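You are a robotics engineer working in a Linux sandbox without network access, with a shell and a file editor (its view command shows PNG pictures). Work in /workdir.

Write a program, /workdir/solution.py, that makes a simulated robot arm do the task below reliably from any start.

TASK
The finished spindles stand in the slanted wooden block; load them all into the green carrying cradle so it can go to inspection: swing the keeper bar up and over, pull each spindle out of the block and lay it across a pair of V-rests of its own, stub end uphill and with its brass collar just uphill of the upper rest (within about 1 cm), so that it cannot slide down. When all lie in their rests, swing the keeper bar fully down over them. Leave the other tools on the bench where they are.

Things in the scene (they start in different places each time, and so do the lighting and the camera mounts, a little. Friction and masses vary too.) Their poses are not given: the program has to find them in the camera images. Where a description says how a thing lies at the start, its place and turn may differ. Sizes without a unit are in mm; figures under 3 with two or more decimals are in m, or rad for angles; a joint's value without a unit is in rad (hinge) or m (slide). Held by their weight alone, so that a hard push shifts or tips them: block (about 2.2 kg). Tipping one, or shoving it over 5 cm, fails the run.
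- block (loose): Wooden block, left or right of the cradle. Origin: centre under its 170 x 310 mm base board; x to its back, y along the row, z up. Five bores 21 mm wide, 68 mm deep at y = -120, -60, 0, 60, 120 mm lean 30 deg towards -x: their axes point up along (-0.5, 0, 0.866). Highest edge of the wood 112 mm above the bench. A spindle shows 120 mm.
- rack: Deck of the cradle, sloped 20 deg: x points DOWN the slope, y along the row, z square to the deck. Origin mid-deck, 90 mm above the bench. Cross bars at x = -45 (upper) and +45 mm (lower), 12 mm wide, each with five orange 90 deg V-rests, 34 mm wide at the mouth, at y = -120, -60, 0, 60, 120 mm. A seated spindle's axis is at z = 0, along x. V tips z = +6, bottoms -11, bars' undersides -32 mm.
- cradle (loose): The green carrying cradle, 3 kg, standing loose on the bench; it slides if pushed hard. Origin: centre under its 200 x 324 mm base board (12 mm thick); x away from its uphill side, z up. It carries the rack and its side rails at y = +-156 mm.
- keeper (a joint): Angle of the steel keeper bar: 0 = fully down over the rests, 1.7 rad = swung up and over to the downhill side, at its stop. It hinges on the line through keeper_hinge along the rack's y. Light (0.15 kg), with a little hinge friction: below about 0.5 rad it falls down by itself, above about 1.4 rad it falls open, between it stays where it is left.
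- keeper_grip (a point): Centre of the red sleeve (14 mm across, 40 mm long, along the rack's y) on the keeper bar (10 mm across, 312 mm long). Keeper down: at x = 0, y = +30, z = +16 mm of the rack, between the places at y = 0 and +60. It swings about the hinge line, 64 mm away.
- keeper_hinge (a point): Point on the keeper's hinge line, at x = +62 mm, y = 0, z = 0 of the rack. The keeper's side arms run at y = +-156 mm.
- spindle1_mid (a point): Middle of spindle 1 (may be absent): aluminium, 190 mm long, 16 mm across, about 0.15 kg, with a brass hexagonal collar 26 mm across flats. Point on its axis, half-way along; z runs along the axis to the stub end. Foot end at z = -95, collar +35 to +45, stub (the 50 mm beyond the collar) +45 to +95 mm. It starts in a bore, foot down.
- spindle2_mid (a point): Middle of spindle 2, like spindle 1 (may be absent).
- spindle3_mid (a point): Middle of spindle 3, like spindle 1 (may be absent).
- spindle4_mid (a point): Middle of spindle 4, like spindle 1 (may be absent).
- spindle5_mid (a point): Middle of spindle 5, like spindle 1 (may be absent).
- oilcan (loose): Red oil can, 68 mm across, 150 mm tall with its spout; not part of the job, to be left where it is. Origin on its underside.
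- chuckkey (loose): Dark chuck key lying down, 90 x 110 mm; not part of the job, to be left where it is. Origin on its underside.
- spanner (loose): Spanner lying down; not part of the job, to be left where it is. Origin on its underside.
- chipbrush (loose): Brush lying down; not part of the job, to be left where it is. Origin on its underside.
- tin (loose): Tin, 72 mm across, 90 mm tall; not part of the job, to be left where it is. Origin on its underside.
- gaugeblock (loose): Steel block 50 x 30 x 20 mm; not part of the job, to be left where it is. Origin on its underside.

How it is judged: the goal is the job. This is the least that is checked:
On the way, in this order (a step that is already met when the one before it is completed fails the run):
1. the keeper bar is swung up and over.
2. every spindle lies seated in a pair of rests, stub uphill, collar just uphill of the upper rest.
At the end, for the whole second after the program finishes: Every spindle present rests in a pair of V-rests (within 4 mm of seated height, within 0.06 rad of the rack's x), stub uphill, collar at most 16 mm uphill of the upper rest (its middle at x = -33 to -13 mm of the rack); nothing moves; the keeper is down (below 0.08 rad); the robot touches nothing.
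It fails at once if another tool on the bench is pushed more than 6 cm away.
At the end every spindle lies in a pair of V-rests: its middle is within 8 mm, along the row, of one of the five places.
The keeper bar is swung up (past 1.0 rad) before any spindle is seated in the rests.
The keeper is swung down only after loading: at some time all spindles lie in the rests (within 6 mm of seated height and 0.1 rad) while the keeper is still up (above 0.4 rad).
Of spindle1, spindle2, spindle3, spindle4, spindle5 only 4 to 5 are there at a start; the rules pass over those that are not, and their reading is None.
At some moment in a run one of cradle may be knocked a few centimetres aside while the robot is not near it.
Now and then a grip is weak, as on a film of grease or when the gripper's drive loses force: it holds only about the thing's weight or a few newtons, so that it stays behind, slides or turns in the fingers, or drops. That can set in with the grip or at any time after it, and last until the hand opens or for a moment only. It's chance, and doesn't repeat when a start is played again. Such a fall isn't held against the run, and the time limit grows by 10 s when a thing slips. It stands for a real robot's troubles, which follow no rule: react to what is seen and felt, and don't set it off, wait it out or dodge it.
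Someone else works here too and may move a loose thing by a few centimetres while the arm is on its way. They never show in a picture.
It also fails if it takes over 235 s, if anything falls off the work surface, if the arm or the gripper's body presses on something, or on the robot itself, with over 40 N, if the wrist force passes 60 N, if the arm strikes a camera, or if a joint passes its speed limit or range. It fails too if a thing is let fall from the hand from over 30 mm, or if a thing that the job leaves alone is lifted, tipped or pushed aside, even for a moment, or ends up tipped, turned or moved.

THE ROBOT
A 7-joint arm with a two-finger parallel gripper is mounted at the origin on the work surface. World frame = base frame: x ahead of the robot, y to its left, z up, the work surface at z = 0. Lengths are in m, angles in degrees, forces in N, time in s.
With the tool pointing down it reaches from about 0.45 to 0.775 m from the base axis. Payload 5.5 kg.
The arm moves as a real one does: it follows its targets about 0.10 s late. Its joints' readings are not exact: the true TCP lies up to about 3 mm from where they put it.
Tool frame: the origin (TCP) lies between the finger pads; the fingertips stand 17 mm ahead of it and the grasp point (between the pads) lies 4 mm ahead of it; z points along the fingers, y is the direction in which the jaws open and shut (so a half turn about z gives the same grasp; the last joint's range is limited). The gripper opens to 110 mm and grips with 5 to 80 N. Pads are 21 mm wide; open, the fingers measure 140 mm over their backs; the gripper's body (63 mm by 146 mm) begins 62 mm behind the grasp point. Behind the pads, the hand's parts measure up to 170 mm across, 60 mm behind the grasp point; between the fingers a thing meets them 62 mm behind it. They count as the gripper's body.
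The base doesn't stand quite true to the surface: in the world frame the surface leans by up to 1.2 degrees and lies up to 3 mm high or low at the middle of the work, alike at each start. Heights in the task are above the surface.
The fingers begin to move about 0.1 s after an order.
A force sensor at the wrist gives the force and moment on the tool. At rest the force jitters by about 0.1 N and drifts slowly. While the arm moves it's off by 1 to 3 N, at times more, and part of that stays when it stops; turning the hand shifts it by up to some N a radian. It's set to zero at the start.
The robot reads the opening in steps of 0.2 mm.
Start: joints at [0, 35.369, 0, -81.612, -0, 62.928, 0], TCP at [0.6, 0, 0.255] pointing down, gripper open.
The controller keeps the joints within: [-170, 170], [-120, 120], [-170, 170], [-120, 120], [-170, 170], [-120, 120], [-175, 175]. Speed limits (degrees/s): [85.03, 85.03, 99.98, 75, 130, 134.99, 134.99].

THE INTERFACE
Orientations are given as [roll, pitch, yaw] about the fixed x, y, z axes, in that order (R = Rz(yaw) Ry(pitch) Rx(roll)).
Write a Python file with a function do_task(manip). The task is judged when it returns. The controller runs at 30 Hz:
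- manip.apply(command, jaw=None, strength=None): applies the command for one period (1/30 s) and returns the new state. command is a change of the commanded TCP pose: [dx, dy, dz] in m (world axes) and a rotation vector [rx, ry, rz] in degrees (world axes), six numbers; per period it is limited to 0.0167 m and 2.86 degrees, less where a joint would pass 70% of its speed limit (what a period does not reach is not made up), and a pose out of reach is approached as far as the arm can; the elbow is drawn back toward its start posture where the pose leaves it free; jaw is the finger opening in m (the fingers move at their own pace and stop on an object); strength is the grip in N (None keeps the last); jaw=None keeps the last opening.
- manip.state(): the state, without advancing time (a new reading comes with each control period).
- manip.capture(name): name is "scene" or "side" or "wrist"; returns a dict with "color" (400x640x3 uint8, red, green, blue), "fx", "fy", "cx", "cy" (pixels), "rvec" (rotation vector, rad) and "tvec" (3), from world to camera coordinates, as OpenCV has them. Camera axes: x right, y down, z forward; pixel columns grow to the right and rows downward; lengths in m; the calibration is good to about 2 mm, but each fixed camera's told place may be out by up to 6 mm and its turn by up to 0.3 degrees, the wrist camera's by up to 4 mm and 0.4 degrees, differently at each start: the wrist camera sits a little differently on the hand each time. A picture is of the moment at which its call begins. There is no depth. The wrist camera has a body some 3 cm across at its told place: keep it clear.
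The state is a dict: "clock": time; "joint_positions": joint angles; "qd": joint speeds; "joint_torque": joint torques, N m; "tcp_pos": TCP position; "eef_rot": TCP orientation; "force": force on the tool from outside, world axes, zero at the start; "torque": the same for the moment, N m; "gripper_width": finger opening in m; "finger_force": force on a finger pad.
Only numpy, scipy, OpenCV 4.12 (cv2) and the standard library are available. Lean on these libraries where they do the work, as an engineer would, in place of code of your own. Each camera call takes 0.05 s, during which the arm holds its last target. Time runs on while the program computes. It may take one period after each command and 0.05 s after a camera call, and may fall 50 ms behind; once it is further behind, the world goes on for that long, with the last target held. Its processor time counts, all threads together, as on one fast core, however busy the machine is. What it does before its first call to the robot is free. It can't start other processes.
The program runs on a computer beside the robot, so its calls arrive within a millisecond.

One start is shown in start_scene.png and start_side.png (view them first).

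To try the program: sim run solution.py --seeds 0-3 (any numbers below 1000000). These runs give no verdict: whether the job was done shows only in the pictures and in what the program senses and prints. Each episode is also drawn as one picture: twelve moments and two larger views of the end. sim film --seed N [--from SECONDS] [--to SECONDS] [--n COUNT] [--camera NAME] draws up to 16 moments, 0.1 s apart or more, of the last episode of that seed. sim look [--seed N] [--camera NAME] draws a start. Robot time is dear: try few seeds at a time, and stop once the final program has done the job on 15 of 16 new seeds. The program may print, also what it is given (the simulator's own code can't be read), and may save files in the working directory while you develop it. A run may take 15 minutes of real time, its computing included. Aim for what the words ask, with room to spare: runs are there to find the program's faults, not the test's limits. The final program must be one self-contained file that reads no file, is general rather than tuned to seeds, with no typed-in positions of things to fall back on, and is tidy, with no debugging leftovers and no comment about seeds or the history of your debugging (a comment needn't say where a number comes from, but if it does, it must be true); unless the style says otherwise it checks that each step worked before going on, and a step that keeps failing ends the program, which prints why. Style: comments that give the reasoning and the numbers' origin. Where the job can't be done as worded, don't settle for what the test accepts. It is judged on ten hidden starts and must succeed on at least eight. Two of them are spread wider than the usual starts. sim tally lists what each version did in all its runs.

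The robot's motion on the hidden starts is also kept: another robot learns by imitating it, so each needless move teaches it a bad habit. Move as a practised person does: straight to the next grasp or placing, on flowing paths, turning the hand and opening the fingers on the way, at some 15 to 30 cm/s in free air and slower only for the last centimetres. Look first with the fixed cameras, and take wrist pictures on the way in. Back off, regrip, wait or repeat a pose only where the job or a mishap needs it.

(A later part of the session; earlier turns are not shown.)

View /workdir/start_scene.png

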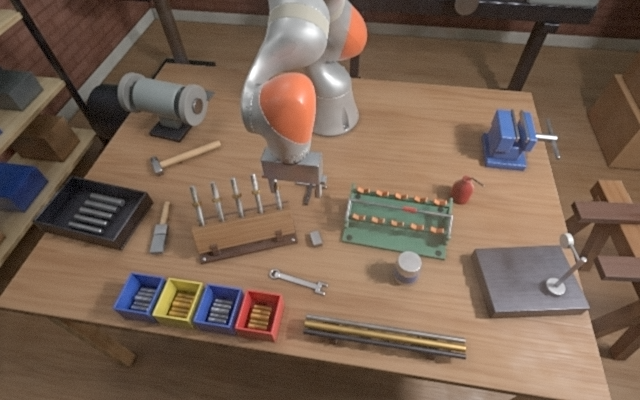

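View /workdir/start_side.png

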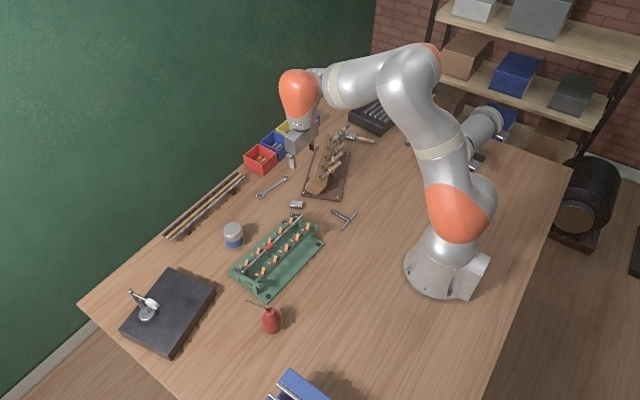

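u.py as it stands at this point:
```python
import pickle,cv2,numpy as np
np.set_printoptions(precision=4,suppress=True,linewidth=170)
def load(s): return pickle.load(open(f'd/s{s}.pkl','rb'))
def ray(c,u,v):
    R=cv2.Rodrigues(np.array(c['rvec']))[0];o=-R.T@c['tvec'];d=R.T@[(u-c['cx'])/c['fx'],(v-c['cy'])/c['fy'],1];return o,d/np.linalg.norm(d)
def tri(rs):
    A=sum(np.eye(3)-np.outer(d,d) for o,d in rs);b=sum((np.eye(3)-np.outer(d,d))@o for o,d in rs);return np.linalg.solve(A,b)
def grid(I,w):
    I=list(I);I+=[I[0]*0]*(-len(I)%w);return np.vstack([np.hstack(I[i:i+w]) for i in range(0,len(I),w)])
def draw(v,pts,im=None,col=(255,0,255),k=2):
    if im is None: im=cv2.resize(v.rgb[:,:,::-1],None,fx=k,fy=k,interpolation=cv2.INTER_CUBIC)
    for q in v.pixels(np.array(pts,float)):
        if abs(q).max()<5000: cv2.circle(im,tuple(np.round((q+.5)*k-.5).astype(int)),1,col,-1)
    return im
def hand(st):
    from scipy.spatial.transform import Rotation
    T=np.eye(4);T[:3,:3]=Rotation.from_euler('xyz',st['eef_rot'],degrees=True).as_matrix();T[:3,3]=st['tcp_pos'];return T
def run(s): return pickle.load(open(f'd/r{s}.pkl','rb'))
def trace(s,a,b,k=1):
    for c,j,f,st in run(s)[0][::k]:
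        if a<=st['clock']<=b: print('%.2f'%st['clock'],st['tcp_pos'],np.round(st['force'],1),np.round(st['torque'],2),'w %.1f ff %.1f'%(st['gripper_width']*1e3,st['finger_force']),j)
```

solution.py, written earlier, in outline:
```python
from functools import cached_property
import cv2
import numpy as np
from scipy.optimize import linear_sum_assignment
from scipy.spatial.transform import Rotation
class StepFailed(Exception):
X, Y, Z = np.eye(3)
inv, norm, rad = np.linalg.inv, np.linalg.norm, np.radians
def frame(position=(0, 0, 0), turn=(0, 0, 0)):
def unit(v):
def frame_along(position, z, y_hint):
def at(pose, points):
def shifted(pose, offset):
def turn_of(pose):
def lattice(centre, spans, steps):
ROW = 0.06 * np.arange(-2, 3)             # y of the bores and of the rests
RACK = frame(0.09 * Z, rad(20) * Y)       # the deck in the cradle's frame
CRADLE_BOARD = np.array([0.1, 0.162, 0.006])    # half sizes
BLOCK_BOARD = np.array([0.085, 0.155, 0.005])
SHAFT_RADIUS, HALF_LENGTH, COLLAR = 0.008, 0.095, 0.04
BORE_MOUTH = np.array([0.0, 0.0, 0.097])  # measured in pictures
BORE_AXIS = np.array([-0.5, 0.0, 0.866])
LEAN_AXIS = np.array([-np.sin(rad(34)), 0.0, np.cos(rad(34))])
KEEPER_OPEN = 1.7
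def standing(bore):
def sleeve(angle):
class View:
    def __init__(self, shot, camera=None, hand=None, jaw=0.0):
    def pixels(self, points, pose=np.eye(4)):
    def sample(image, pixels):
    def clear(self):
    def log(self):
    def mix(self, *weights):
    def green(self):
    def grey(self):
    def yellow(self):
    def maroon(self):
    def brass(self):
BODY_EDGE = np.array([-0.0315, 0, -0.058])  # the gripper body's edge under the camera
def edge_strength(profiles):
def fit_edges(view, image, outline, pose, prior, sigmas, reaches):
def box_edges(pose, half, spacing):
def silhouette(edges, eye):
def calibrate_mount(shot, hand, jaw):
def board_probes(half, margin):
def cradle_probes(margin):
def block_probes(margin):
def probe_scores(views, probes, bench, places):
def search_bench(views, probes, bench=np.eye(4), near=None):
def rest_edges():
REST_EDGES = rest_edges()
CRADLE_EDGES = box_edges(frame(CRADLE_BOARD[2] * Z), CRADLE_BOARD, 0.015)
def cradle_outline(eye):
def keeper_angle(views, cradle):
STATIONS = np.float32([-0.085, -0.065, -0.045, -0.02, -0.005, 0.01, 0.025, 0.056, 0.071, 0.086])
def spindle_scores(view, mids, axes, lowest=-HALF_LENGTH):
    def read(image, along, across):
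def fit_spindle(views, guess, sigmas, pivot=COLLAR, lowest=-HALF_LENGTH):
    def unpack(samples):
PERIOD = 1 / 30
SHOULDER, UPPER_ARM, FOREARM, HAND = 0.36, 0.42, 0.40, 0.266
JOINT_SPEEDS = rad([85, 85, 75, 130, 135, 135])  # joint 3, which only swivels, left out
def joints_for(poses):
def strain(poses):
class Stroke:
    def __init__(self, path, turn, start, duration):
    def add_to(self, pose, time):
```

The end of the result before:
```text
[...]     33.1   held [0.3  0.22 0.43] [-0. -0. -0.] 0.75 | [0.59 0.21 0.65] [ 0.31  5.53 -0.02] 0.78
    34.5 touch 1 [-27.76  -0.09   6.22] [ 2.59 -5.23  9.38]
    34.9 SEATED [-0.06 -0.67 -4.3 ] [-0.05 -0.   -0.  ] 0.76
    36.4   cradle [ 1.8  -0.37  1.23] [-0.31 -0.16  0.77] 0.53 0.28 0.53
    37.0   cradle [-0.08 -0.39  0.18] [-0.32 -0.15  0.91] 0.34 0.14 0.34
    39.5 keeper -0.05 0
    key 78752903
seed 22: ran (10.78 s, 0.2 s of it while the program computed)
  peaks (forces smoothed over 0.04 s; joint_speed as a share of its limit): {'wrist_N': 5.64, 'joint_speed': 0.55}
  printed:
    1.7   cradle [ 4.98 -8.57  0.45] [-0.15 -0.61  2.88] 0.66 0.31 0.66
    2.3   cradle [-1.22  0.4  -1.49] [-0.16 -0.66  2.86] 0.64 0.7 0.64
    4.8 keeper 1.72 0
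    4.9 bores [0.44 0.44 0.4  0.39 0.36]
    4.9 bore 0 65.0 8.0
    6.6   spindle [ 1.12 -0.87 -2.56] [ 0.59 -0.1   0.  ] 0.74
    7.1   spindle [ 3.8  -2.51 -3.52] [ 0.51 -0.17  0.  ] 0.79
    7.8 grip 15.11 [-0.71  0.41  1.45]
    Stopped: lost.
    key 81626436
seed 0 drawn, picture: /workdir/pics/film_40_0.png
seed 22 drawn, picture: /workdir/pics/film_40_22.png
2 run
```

View /workdir/pics/film_40_0.png

```bash
cd /workdir; cat > t3.py <<'E'
from u import *
from solution import *
import sys
s=int(sys.argv[1]);ts=[float(x) for x in sys.argv[2:]]
sh=run(s)[1];M=calibrate_mount(sh[2][2],hand(sh[2][1]),.1106)
C,_=search_bench([View(sh[i][2]) for i in(0,1)],cradle_probes)
I=[]
for t in ts:
    n,st,c=min([x for x in sh if x[0]=='wrist'],key=lambda x:abs(x[1]['clock']-t));v=View(c,hand(st)@M,hand(st),st['gripper_width'])
    F,shr=fit_edges(v,v.green,cradle_outline,C,C,[.02,.02,.003,.01,.01,.1],(12,12,6,3,2));print(t,F[:3,3],np.degrees(turn_of(F)),shr)
    if not I:C=F
    I.append(draw(v,at(F,cradle_outline(at(inv(F),v.eye))[0]),k=1.3))
cv2.imwrite('m.png',grid(I,2))
E
python3 t3.py 0 1.8 9.6 10.2 11.2 24.5 25 34.9 39.5; python3 -c "
from u import *
trace(22,7.4,9);print();trace(0,7.2,8.6,2);print();trace(0,10.2,11.1);print();trace(0,33.2,34.8)"
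```

View /workdir/m.png

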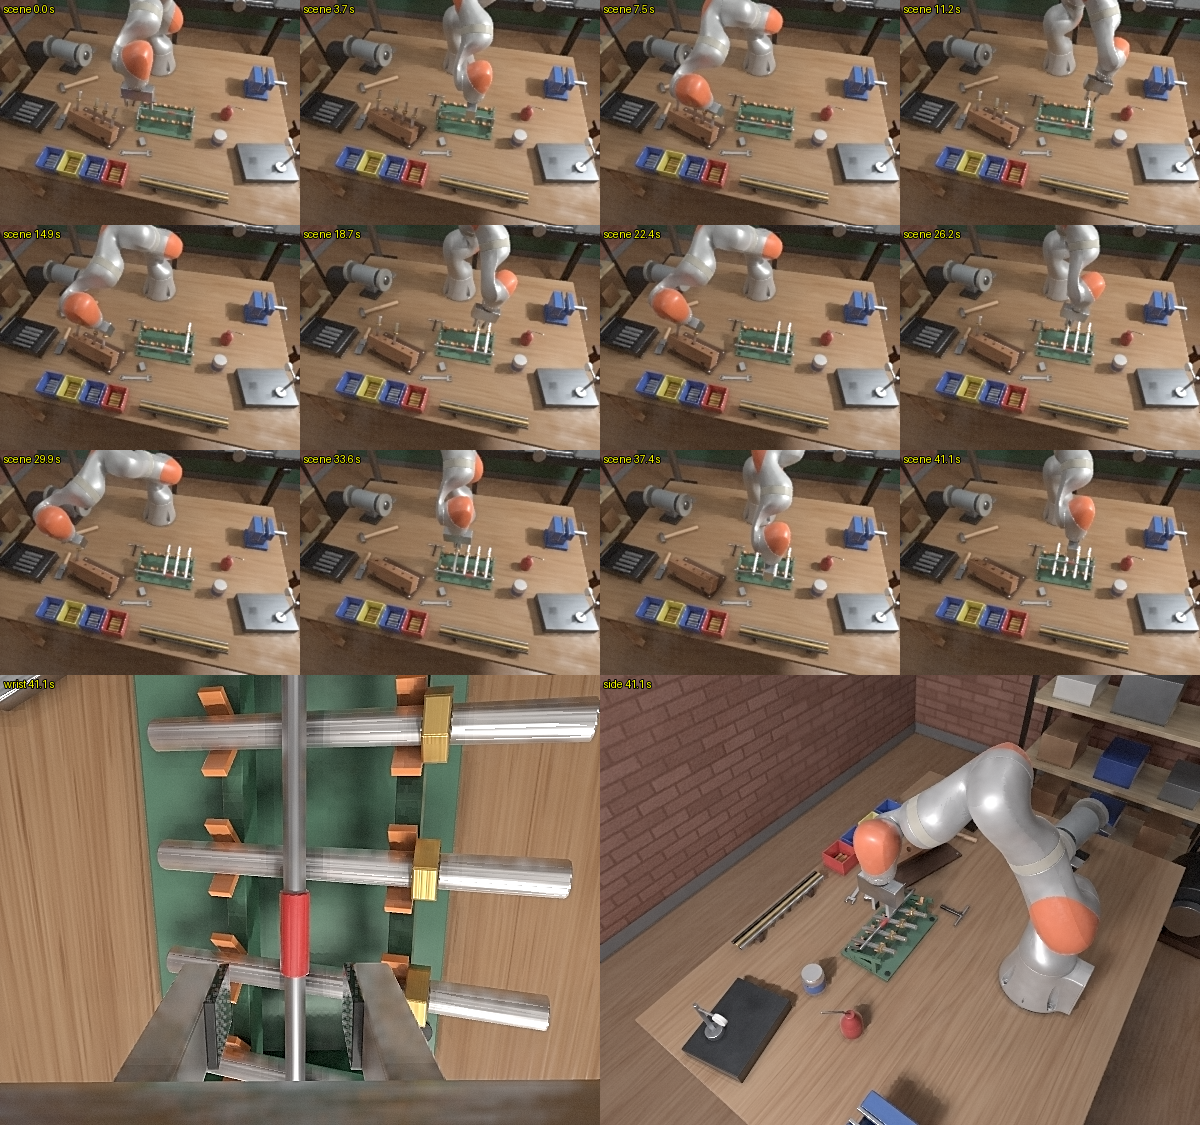

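```text
1.8 [ 0.5023  0.129  -0.0011] [-0.0733 -1.1437  0.8327] 0.6415094339622641
9.6 [0.5019 0.1308 0.0012] [-0.0817 -0.7292  0.9145] 0.5128205128205128
10.2 [0.5015 0.1307 0.0012] [-0.2948 -0.6477  1.0083] 0.5572916666666666
11.2 [0.5015 0.1311 0.0014] [ 0.0511 -0.822   1.0426] 0.6532258064516129
24.5 [0.5026 0.1298 0.0026] [-0.18   -1.2746  1.0667] 0.5594405594405595
25.0 [0.5021 0.1308 0.0017] [ 0.1115 -1.0313  0.85  ] 0.5032258064516129
34.9 [0.5024 0.1291 0.0021] [-0.033  -1.4317  0.8798] 0.5125
39.5 [0.5013 0.1291 0.0012] [-0.0598 -0.5938  0.8373] 0.6285714285714286
7.40 [0.5658 0.181  0.1938] [-0.2  0.  -0.3] [-0.12 -0.73  0.01] w 44.0 ff 0.0 0.044
7.43 [0.5638 0.1811 0.1901] [-1.1 -0.  -1.5] [-0.12 -0.77 -0.  ] w 44.0 ff 0.0 0.044
7.47 [0.5621 0.1813 0.1867] [-0.7  0.2 -0.7] [-0.15 -0.76 -0.01] w 44.0 ff 0.0 0.044
7.50 [0.5606 0.1814 0.1838] [-0.5 -0.1 -0.7] [-0.12 -0.73  0.  ] w 44.0 ff 0.0 0.044
7.53 [0.5594 0.1816 0.1814] [-1.4 -0.1 -0.5] [-0.15 -0.73 -0.  ] w 44.0 ff 0.0 0.0
7.57 [0.5583 0.1817 0.1796] [-1.3  0.6 -1.3] [-0.14 -0.74 -0.01] w 44.0 ff 0.0 0.0
7.60 [0.5577 0.1818 0.1784] [-1.   0.2 -0.7] [-0.14 -0.71 -0.02] w 44.0 ff 0.0 0.0
7.63 [0.5573 0.1819 0.1777] [-0.6  0.4 -0.3] [-0.16 -0.75 -0.02] w 39.2 ff 0.0 0.0
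7.67 [0.5571 0.1819 0.1773] [-0.4  0.5 -0.4] [-0.14 -0.74 -0.01] w 29.8 ff 0.0 0.0
7.70 [0.557  0.1819 0.1771] [-0.4  0.2  0. ] [-0.12 -0.73 -0.02] w 18.0 ff 0.0 0.0
7.73 [0.5569 0.1819 0.177 ] [-0.7  0.5  0.8] [-0.12 -0.6  -0.03] w 15.1 ff 45.0 0.0
7.77 [0.5569 0.1819 0.177 ] [-0.6  0.2  1.2] [-0.14 -0.57 -0.03] w 15.1 ff 45.0 0.0
7.80 [0.5569 0.1819 0.177 ] [-0.7  0.4  1.4] [-0.14 -0.55 -0.02] w 15.1 ff 45.0 0.0
7.83 [0.5569 0.1819 0.177 ] [-0.8  0.3  1.7] [-0.14 -0.5  -0.  ] w 15.1 ff 45.0 0.0
7.87 [0.5569 0.1819 0.1771] [0.  0.4 0.1] [-0.13 -0.78 -0.06] w 15.1 ff 45.0 0.0
7.90 [0.5568 0.1819 0.1772] [ 1.8  0.3 -2. ] [-0.18 -1.18 -0.06] w 15.1 ff 45.0 0.0
7.93 [0.5564 0.1818 0.1777] [ 1.2  0.1 -1.9] [-0.2  -1.06 -0.05] w 15.5 ff 18.9 0.0
7.97 [0.5558 0.1818 0.1785] [ 0.5  0.3 -1.4] [-0.18 -0.9  -0.03] w 15.8 ff 6.7 0.0
8.00 [0.5549 0.1818 0.1799] [ 0.3  0.1 -0.8] [-0.16 -0.87 -0.02] w 15.8 ff 4.8 0.0
8.03 [0.5538 0.1817 0.1816] [ 0.6 -0.1 -1. ] [-0.18 -0.87 -0.  ] w 15.8 ff 4.5 0.0
8.07 [0.5524 0.1815 0.1838] [ 0.1  0.1 -1.2] [-0.19 -0.88  0.  ] w 15.8 ff 4.4 0.0
8.10 [0.5508 0.1814 0.1864] [ 0.4 -0.3 -0.9] [-0.19 -0.88 -0.02] w 15.8 ff 4.3 0.0
8.13 [0.5489 0.1813 0.1894] [ 0.6  0.3 -0.5] [-0.19 -0.87 -0.  ] w 15.8 ff 4.3 0.0
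8.17 [0.5467 0.1811 0.1927] [ 0.6  0.2 -1. ] [-0.17 -0.86 -0.01] w 15.8 ff 4.3 0.0
8.20 [0.5444 0.181  0.1964] [ 0.2 -0.1 -0.5] [-0.18 -0.85  0.01] w 15.8 ff 4.3 0.0
8.23 [0.5419 0.1808 0.2004] [ 0.  -0.3  0.2] [-0.17 -0.84  0.01] w 15.8 ff 4.3 0.0
8.27 [0.5392 0.1806 0.2047] [ 0.8 -0.  -0.4] [-0.17 -0.84  0.  ] w 15.5 ff 4.3 0.0
8.30 [0.5364 0.1803 0.2091] [ 0.6 -0.4 -0.5] [-0.17 -0.81 -0.  ] w 15.3 ff 4.3 0.0
8.33 [0.5334 0.1801 0.2138] [ 0.3  0.2 -0.7] [-0.12 -0.75 -0.02] w 9.4 ff 0.0 0.0
8.37 [0.5304 0.1799 0.2185] [-1.5 -0.8  0.8] [-0.13 -0.61  0.02] w 4.6 ff 0.0 0.0
8.40 [0.528  0.1799 0.2225] [-2.4  0.   3.7] [-0.13 -0.49  0.01] w 2.4 ff 0.0 0.0
8.43 [0.5266 0.1798 0.2249] [-1.8  0.1  2.6] [-0.1  -0.58 -0.  ] w 1.1 ff 0.0 0.0
8.47 [0.5258 0.1796 0.2261] [-1.  -0.3  1.2] [-0.11 -0.65  0.  ] w 0.7 ff 0.0 0.0
8.50 [0.5255 0.1796 0.2267] [-0.8 -0.2  0.4] [-0.12 -0.7  -0.01] w 0.4 ff 0.0 0.0
8.53 [0.5252 0.1795 0.2269] [-0.4 -0.4 -0.1] [-0.14 -0.75  0.01] w 0.4 ff 0.0 0.0
8.57 [0.525  0.1796 0.227 ] [-0.2 -0.2 -0.1] [-0.13 -0.73  0.  ] w 0.4 ff 0.0 0.0
8.60 [0.525  0.1795 0.227 ] [-0.5 -0.   0.1] [-0.13 -0.73  0.  ] w 0.4 ff 0.0 0.0
8.63 [0.525  0.1795 0.227 ] [-0.2 -0.3  0.1] [-0.13 -0.74 -0.01] w 0.4 ff 0.0 0.0
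8.67 [0.5249 0.1795 0.2271] [-0.1 -0.1 -0. ] [-0.13 -0.75  0.  ] w 0.4 ff 0.0 0.0
8.70 [0.5249 0.1795 0.227 ] [-0.4 -0.4 -0.3] [-0.12 -0.75  0.  ] w 0.4 ff 0.0 0.0
8.73 [0.5249 0.1795 0.2271] [-0.3 -0.1 -0.1] [-0.14 -0.74 -0.01] w 0.4 ff 0.0 0.0
8.77 [0.5249 0.1795 0.2271] [-0.3 -0.1 -0.1] [-0.11 -0.74  0.01] w 0.4 ff 0.0 0.0
8.80 [0.5249 0.1795 0.227 ] [-0.3 -0.2 -0.1] [-0.12 -0.74  0.  ] w 0.4 ff 0.0 0.0
8.83 [0.5249 0.1795 0.227 ] [-0.3 -0.3 -0.1] [-0.13 -0.74  0.02] w 0.4 ff 0.0 0.0
8.87 [0.5249 0.1795 0.227 ] [-0.3 -0.2 -0.3] [-0.13 -0.75 -0.01] w 0.4 ff 0.0 0.0
8.90 [0.5249 0.1795 0.227 ] [-0.4 -0.2 -0. ] [-0.12 -0.73 -0.02] w 0.4 ff 0.0 0.0
8.93 [0.5249 0.1795 0.227 ] [-0.2 -0.3 -0.1] [-0.1  -0.75 -0.02] w 0.4 ff 0.0 0.0
8.97 [0.5249 0.1795 0.227 ] [-0.1 -0.2 -0.1] [-0.12 -0.75 -0.  ] w 0.4 ff 0.0 0.0
9.00 [0.5249 0.1795 0.227 ] [-0.2 -0.2 -0. ] [-0.13 -0.74  0.02] w 0.4 ff 0.0 0.0

7.25 [ 0.614  -0.1285  0.1799] [ 0.   0.2 -1.2] [-0.15 -0.52 -0.01] w 39.2 ff 0.0 0.0
7.32 [ 0.6139 -0.1284  0.1794] [ 0.3 -0.  -0.4] [-0.15 -0.51 -0.  ] w 18.0 ff 0.0 0.0
7.38 [ 0.6138 -0.1284  0.1794] [0.1 0.1 1. ] [-0.05 -0.37  0.01] w 15.1 ff 45.0 0.0
7.45 [ 0.6138 -0.1284  0.1794] [0.1 0.1 1.1] [-0.06 -0.36 -0.01] w 15.1 ff 45.0 0.0
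7.52 [ 0.6137 -0.1283  0.1795] [ 1.9 -0.4 -2. ] [-0.22 -0.81  0.  ] w 15.1 ff 45.0 0.0
7.58 [ 0.6127 -0.128   0.1809] [ 1.8 -0.2 -2.6] [-0.22 -0.77 -0.01] w 15.1 ff 45.0 0.0
7.65 [ 0.6109 -0.1274  0.184 ] [ 0.9 -0.5 -2.3] [-0.2  -0.68 -0.  ] w 15.1 ff 45.0 0.0
7.72 [ 0.608  -0.1265  0.1888] [ 0.9  0.1 -2.6] [-0.19 -0.63  0.01] w 15.1 ff 45.0 0.0
7.78 [ 0.6042 -0.1253  0.1951] [ 1.   0.4 -2.6] [-0.18 -0.63 -0.01] w 15.1 ff 45.0 0.0
7.85 [ 0.5996 -0.1238  0.2028] [ 1.1 -0.  -1.9] [-0.19 -0.62 -0.  ] w 15.1 ff 45.0 0.0
7.92 [ 0.5944 -0.1222  0.2116] [ 0.3  1.1 -1.5] [-0.16 -0.59  0.01] w 15.1 ff 45.0 0.0
7.98 [ 0.5887 -0.1203  0.2211] [-0.2 -0.3 -1.7] [-0.18 -0.56 -0.  ] w 15.1 ff 45.0 0.0
8.05 [ 0.5828 -0.1184  0.231 ] [ 0.1  0.5 -2.1] [-0.14 -0.55 -0.  ] w 15.1 ff 45.0 0.0
8.17 [ 0.5751 -0.116   0.2441] [ 0.8 -0.6 -2.9] [-0.22 -0.68 -0.  ] w 15.1 ff 45.0 0.0
8.23 [ 0.5703 -0.1141  0.2511] [ 0.9 -1.2 -1.6] [-0.25 -0.6   0.01] w 15.1 ff 45.0 0.0
8.30 [ 0.5646 -0.1105  0.259 ] [ 1.  -1.4 -1.1] [-0.24 -0.53  0.02] w 15.1 ff 45.0 0.0
8.37 [ 0.5585 -0.105   0.2662] [ 0.2 -2.1 -0.9] [-0.22 -0.54  0.03] w 15.1 ff 45.0 0.0
8.43 [ 0.5523 -0.0978  0.2718] [-0.2 -1.8 -0.4] [-0.21 -0.49  0.03] w 15.1 ff 45.0 0.0
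8.50 [ 0.5463 -0.089   0.2755] [ 0.3 -0.7 -0.3] [-0.17 -0.47 -0.01] w 15.1 ff 45.0 0.0
8.57 [ 0.5405 -0.0786  0.2772] [ 0.6 -1.3 -0.8] [-0.16 -0.45  0.02] w 15.1 ff 45.0 0.0

10.20 [0.4154 0.2508 0.1834] [-1.4  0.2 -3.1] [ 0.43  0.64 -0.02] w 15.1 ff 45.0 0.0
10.23 [0.4153 0.2509 0.1802] [-0.9  0.6  0.9] [0.36 0.47 0.01] w 15.1 ff 45.0 0.0
10.27 [0.4154 0.2511 0.1762] [-0.6  0.1  0.2] [0.4  0.49 0.01] w 15.1 ff 45.0 0.0
10.30 [0.4154 0.2511 0.1713] [ 0.  -0.1  0. ] [0.38 0.51 0.01] w 15.1 ff 45.0 0.0
10.33 [0.4154 0.2511 0.166 ] [ 0.3  0.  -1.5] [0.41 0.52 0.02] w 15.1 ff 45.0 0.0
10.37 [0.4153 0.2511 0.1605] [-0.1 -0.3 -1.9] [0.4  0.54 0.03] w 15.1 ff 45.0 0.0
10.40 [0.4152 0.251  0.1551] [-0.2  0.5 -1.6] [0.41 0.5  0.02] w 15.1 ff 45.0 0.0
10.43 [0.4151 0.251  0.1499] [ 0.3  0.2 -2.2] [ 0.43  0.56 -0.02] w 15.1 ff 45.0 0.0
10.47 [0.4149 0.251  0.145 ] [ 0.5  0.5 -2.3] [0.42 0.56 0.01] w 15.1 ff 45.0 0.0
10.50 [0.4147 0.2509 0.1405] [-0.1 -0.1 -1.9] [0.43 0.55 0.  ] w 15.1 ff 45.0 0.0
10.53 [0.4145 0.2509 0.1364] [ 0.1 -0.2 -2.5] [ 0.43  0.57 -0.  ] w 15.1 ff 45.0 0.0
10.57 [0.4143 0.2508 0.1329] [-0.  -0.3 -2.8] [0.43 0.57 0.  ] w 15.1 ff 45.0 0.0
10.60 [0.4141 0.2508 0.13  ] [ 0.3 -0.1 -2.7] [ 0.44  0.57 -0.01] w 15.1 ff 45.0 0.0
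10.63 [0.4139 0.2508 0.1278] [ 0.4 -0.5 -2.7] [0.43 0.56 0.  ] w 15.1 ff 45.0 0.0
10.67 [0.4137 0.2508 0.1262] [ 0.3 -0.2 -2.1] [ 0.41  0.55 -0.01] w 15.1 ff 45.0 0.0
10.70 [0.4134 0.2507 0.125 ] [ 0.1 -0.6  2.1] [ 0.14  0.18 -0.06] w 15.1 ff 45.0 0.0
10.73 [0.4133 0.2507 0.1242] [ 0.1 -1.5  8.6] [-0.31 -0.43 -0.12] w 15.1 ff 45.0 0.0
10.77 [0.4132 0.2507 0.1236] [-0.2 -2.  14. ] [-0.67 -0.89 -0.17] w 15.1 ff 45.0 0.044
10.80 [0.4132 0.2507 0.1231] [-0.1 -2.7 16.4] [-0.89 -1.11 -0.24] w 15.1 ff 45.0 0.044
10.83 [0.4131 0.2507 0.1229] [-0.3 -2.8 17.8] [-0.97 -1.15 -0.24] w 15.1 ff 45.0 0.044
10.87 [0.413  0.2508 0.1226] [-0.4  0.2 -0.1] [ 0.36  0.41 -0.02] w 19.9 ff 0.0 0.044
10.90 [0.4128 0.2508 0.1224] [-0.1  0.3 -0.3] [0.36 0.41 0.01] w 29.3 ff 0.0 0.044
10.93 [0.4127 0.2508 0.1224] [ 0.  -0.1 -1.1] [0.34 0.42 0.02] w 36.8 ff 0.0 0.044
10.97 [0.4125 0.2509 0.1229] [ 0.4  0.  -1.7] [0.36 0.42 0.  ] w 40.5 ff 0.0 0.044
11.00 [0.4122 0.2511 0.124 ] [ 0.6 -0.3 -2.4] [ 0.36  0.41 -0.02] w 42.3 ff 0.0 0.044
11.03 [0.4116 0.2516 0.1258] [ 0.3 -0.6 -2. ] [0.36 0.42 0.01] w 43.1 ff 0.0 0.044
11.07 [0.4108 0.2522 0.1284] [ 0.5 -0.3 -2.3] [0.33 0.42 0.02] w 43.6 ff 0.0 0.044
11.10 [0.4098 0.2531 0.1319] [ 0.2 -1.1 -2.1] [ 0.35  0.42 -0.  ] w 43.8 ff 0.0 0.044

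33.20 [0.4529 0.0692 0.2214] [ 0.4  0.4 -0. ] [ 0.01 -0.25 -0.01] w 15.1 ff 45.0 0.0
33.23 [0.4529 0.0692 0.216 ] [ 0.5  0.3 -0.7] [ 0.02 -0.24 -0.02] w 15.1 ff 45.0 0.0
33.27 [0.4529 0.0693 0.2104] [ 1.1  0.6 -1. ] [ 0.05 -0.25  0.  ] w 15.1 ff 45.0 0.0
33.30 [0.4529 0.0693 0.2049] [ 0.5  0.6 -1.6] [ 0.02 -0.27  0.01] w 15.1 ff 45.0 0.0
33.33 [0.4529 0.0693 0.1996] [ 0.1  0.2 -1.9] [ 0.02 -0.24 -0.  ] w 15.1 ff 45.0 0.0
33.37 [0.4529 0.0694 0.1947] [ 0.  -0.4 -1.8] [ 0.01 -0.27  0.  ] w 15.1 ff 45.0 0.0
33.40 [0.4528 0.0694 0.1901] [ 0.1  0.3 -2.2] [ 0.01 -0.29 -0.01] w 15.1 ff 45.0 0.0
33.43 [0.4526 0.0694 0.186 ] [ 0.3  0.  -1.8] [ 0.01 -0.28 -0.  ] w 15.1 ff 45.0 0.0
33.47 [0.4522 0.0694 0.1824] [-0.   0.5 -2.2] [ 0.03 -0.29 -0.  ] w 15.1 ff 45.0 0.0
33.50 [0.4517 0.0694 0.1794] [ 0.4  0.9 -2.5] [ 0.03 -0.3  -0.02] w 15.1 ff 45.0 0.0
33.53 [0.4509 0.0694 0.1768] [ 0.1  0.  -2.3] [ 0.04 -0.3  -0.  ] w 15.1 ff 45.0 0.0
33.57 [0.45   0.0694 0.1748] [ 1.2 -0.8 -1. ] [-0.22 -0.55 -0.06] w 15.1 ff 45.0 0.0
33.60 [0.449  0.0693 0.1731] [ 2.  -1.5  0.4] [-0.36 -0.76 -0.09] w 15.1 ff 45.0 0.0
33.63 [0.4478 0.0693 0.1716] [ 2.4 -1.   2. ] [-0.34 -1.02 -0.08] w 15.1 ff 45.0 0.0
33.67 [0.4465 0.0693 0.1701] [ 2.9 -1.3  3.7] [-0.31 -1.14 -0.08] w 15.1 ff 45.0 0.0
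33.70 [0.4451 0.0692 0.1685] [ 2.7 -0.6  3.6] [-0.24 -1.17 -0.07] w 15.1 ff 45.0 0.0
33.73 [0.4435 0.0692 0.1668] [ 2.1 -0.6  3. ] [-0.25 -1.13 -0.06] w 15.1 ff 45.0 0.0
33.77 [0.4418 0.0692 0.1649] [ 3.2 -1.   2.6] [-0.24 -1.17 -0.07] w 15.1 ff 45.0 0.0
33.80 [0.44   0.0691 0.1629] [ 3.6 -1.1  3. ] [-0.21 -1.25 -0.07] w 15.1 ff 45.0 0.0
33.83 [0.4382 0.0691 0.1608] [ 3.5 -0.9  2.4] [-0.25 -1.24 -0.06] w 15.1 ff 45.0 0.0
33.87 [0.4363 0.0691 0.1586] [ 3.1 -0.8  2.7] [-0.23 -1.3  -0.06] w 15.1 ff 45.0 0.0
33.90 [0.4345 0.069  0.1563] [ 3.5 -1.2  2.5] [-0.21 -1.31 -0.07] w 15.1 ff 45.0 0.0
33.93 [0.4327 0.069  0.154 ] [ 3.3 -0.9  1.9] [-0.21 -1.31 -0.06] w 15.1 ff 45.0 0.0
33.97 [0.4309 0.0689 0.1516] [ 2.8 -0.7  1.9] [-0.19 -1.31 -0.06] w 15.1 ff 45.0 0.0
34.00 [0.4292 0.0689 0.1492] [ 3.2 -1.   2.4] [-0.18 -1.31 -0.07] w 15.1 ff 45.0 0.0
34.03 [0.4277 0.0688 0.1468] [ 2.5 -0.9  2.2] [-0.21 -1.24 -0.06] w 15.1 ff 45.0 0.0
34.07 [0.4261 0.0688 0.1445] [ 2.6 -0.6  1.4] [-0.19 -1.23 -0.09] w 15.1 ff 45.0 0.0
34.10 [0.4247 0.0688 0.1422] [ 2.6 -0.8  2. ] [-0.18 -1.24 -0.08] w 15.1 ff 45.0 0.0
34.13 [0.4234 0.0687 0.14  ] [ 2.3 -1.   1.7] [-0.18 -1.19 -0.06] w 15.1 ff 45.0 0.0
34.17 [0.4222 0.0687 0.1379] [ 2.  -0.9  1.6] [-0.17 -1.16 -0.08] w 15.1 ff 45.0 0.0
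34.20 [0.4211 0.0687 0.1359] [ 2.2 -0.8  1.4] [-0.18 -1.15 -0.09] w 15.1 ff 45.0 0.0
34.23 [0.4201 0.0687 0.134 ] [ 2.1 -0.9  1.9] [-0.18 -1.1  -0.08] w 15.1 ff 45.0 0.0
34.27 [0.4192 0.0686 0.1322] [ 2.  -0.8  1.9] [-0.17 -1.05 -0.09] w 15.1 ff 45.0 0.0
34.30 [0.4184 0.0686 0.1306] [ 1.9 -0.6  1.9] [-0.16 -1.05 -0.09] w 15.1 ff 45.0 0.0
34.33 [0.4177 0.0686 0.1291] [ 1.7 -0.6  1.6] [-0.18 -1.03 -0.06] w 15.1 ff 45.0 0.0
34.37 [0.4171 0.0686 0.1278] [ 1.9 -1.   2.5] [-0.17 -1.04 -0.08] w 15.1 ff 45.0 0.0
34.40 [0.4166 0.0686 0.1266] [ 1.5 -0.8  2.1] [-0.16 -0.98 -0.06] w 15.1 ff 45.0 0.0
34.43 [0.4163 0.0686 0.1258] [ 1.6 -0.7  2.6] [-0.19 -1.03 -0.07] w 15.1 ff 45.0 0.0
34.47 [0.416  0.0685 0.125 ] [ 2.6 -5.2  9.4] [-1.01 -0.92  0.07] w 15.1 ff 45.0 0.0
34.50 [0.4158 0.0684 0.1243] [ 2.6 -6.1 10.2] [-1.2  -0.95  0.03] w 15.1 ff 45.0 0.044
34.53 [0.4156 0.0683 0.1238] [ 1.6 -4.6 11.6] [-0.94 -0.74 -0.05] w 15.1 ff 45.0 0.044
34.57 [0.4155 0.0683 0.1235] [ 1.4 -4.5 12.8] [-0.93 -0.69 -0.03] w 15.1 ff 45.0 0.044
34.60 [0.4152 0.0684 0.1233] [-0.   0.2  0.2] [ 0.03 -0.28  0.01] w 19.9 ff 0.0 0.044
34.63 [0.4151 0.0685 0.1232] [-0.3  0.4 -0.1] [ 0.05 -0.26 -0.01] w 29.3 ff 0.0 0.044
34.67 [0.415  0.0685 0.1232] [-0.   0.5 -0.4] [ 0.02 -0.25  0.  ] w 36.8 ff 0.0 0.044
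34.70 [0.415  0.0685 0.1237] [-0.3  0.3 -1.2] [ 0.05 -0.26  0.  ] w 40.3 ff 0.0 0.044
34.73 [0.4152 0.0685 0.1248] [-0.2 -0.  -1.6] [-0.   -0.25  0.  ] w 42.3 ff 0.0 0.044
34.77 [0.4155 0.0685 0.1268] [-0.2  0.3 -1.9] [ 0.02 -0.27 -0.  ] w 43.1 ff 0.0 0.044
34.80 [0.4159 0.0686 0.1296] [-0.5  0.5 -2. ] [ 0.01 -0.26 -0.01] w 43.6 ff 0.0 0.044
```

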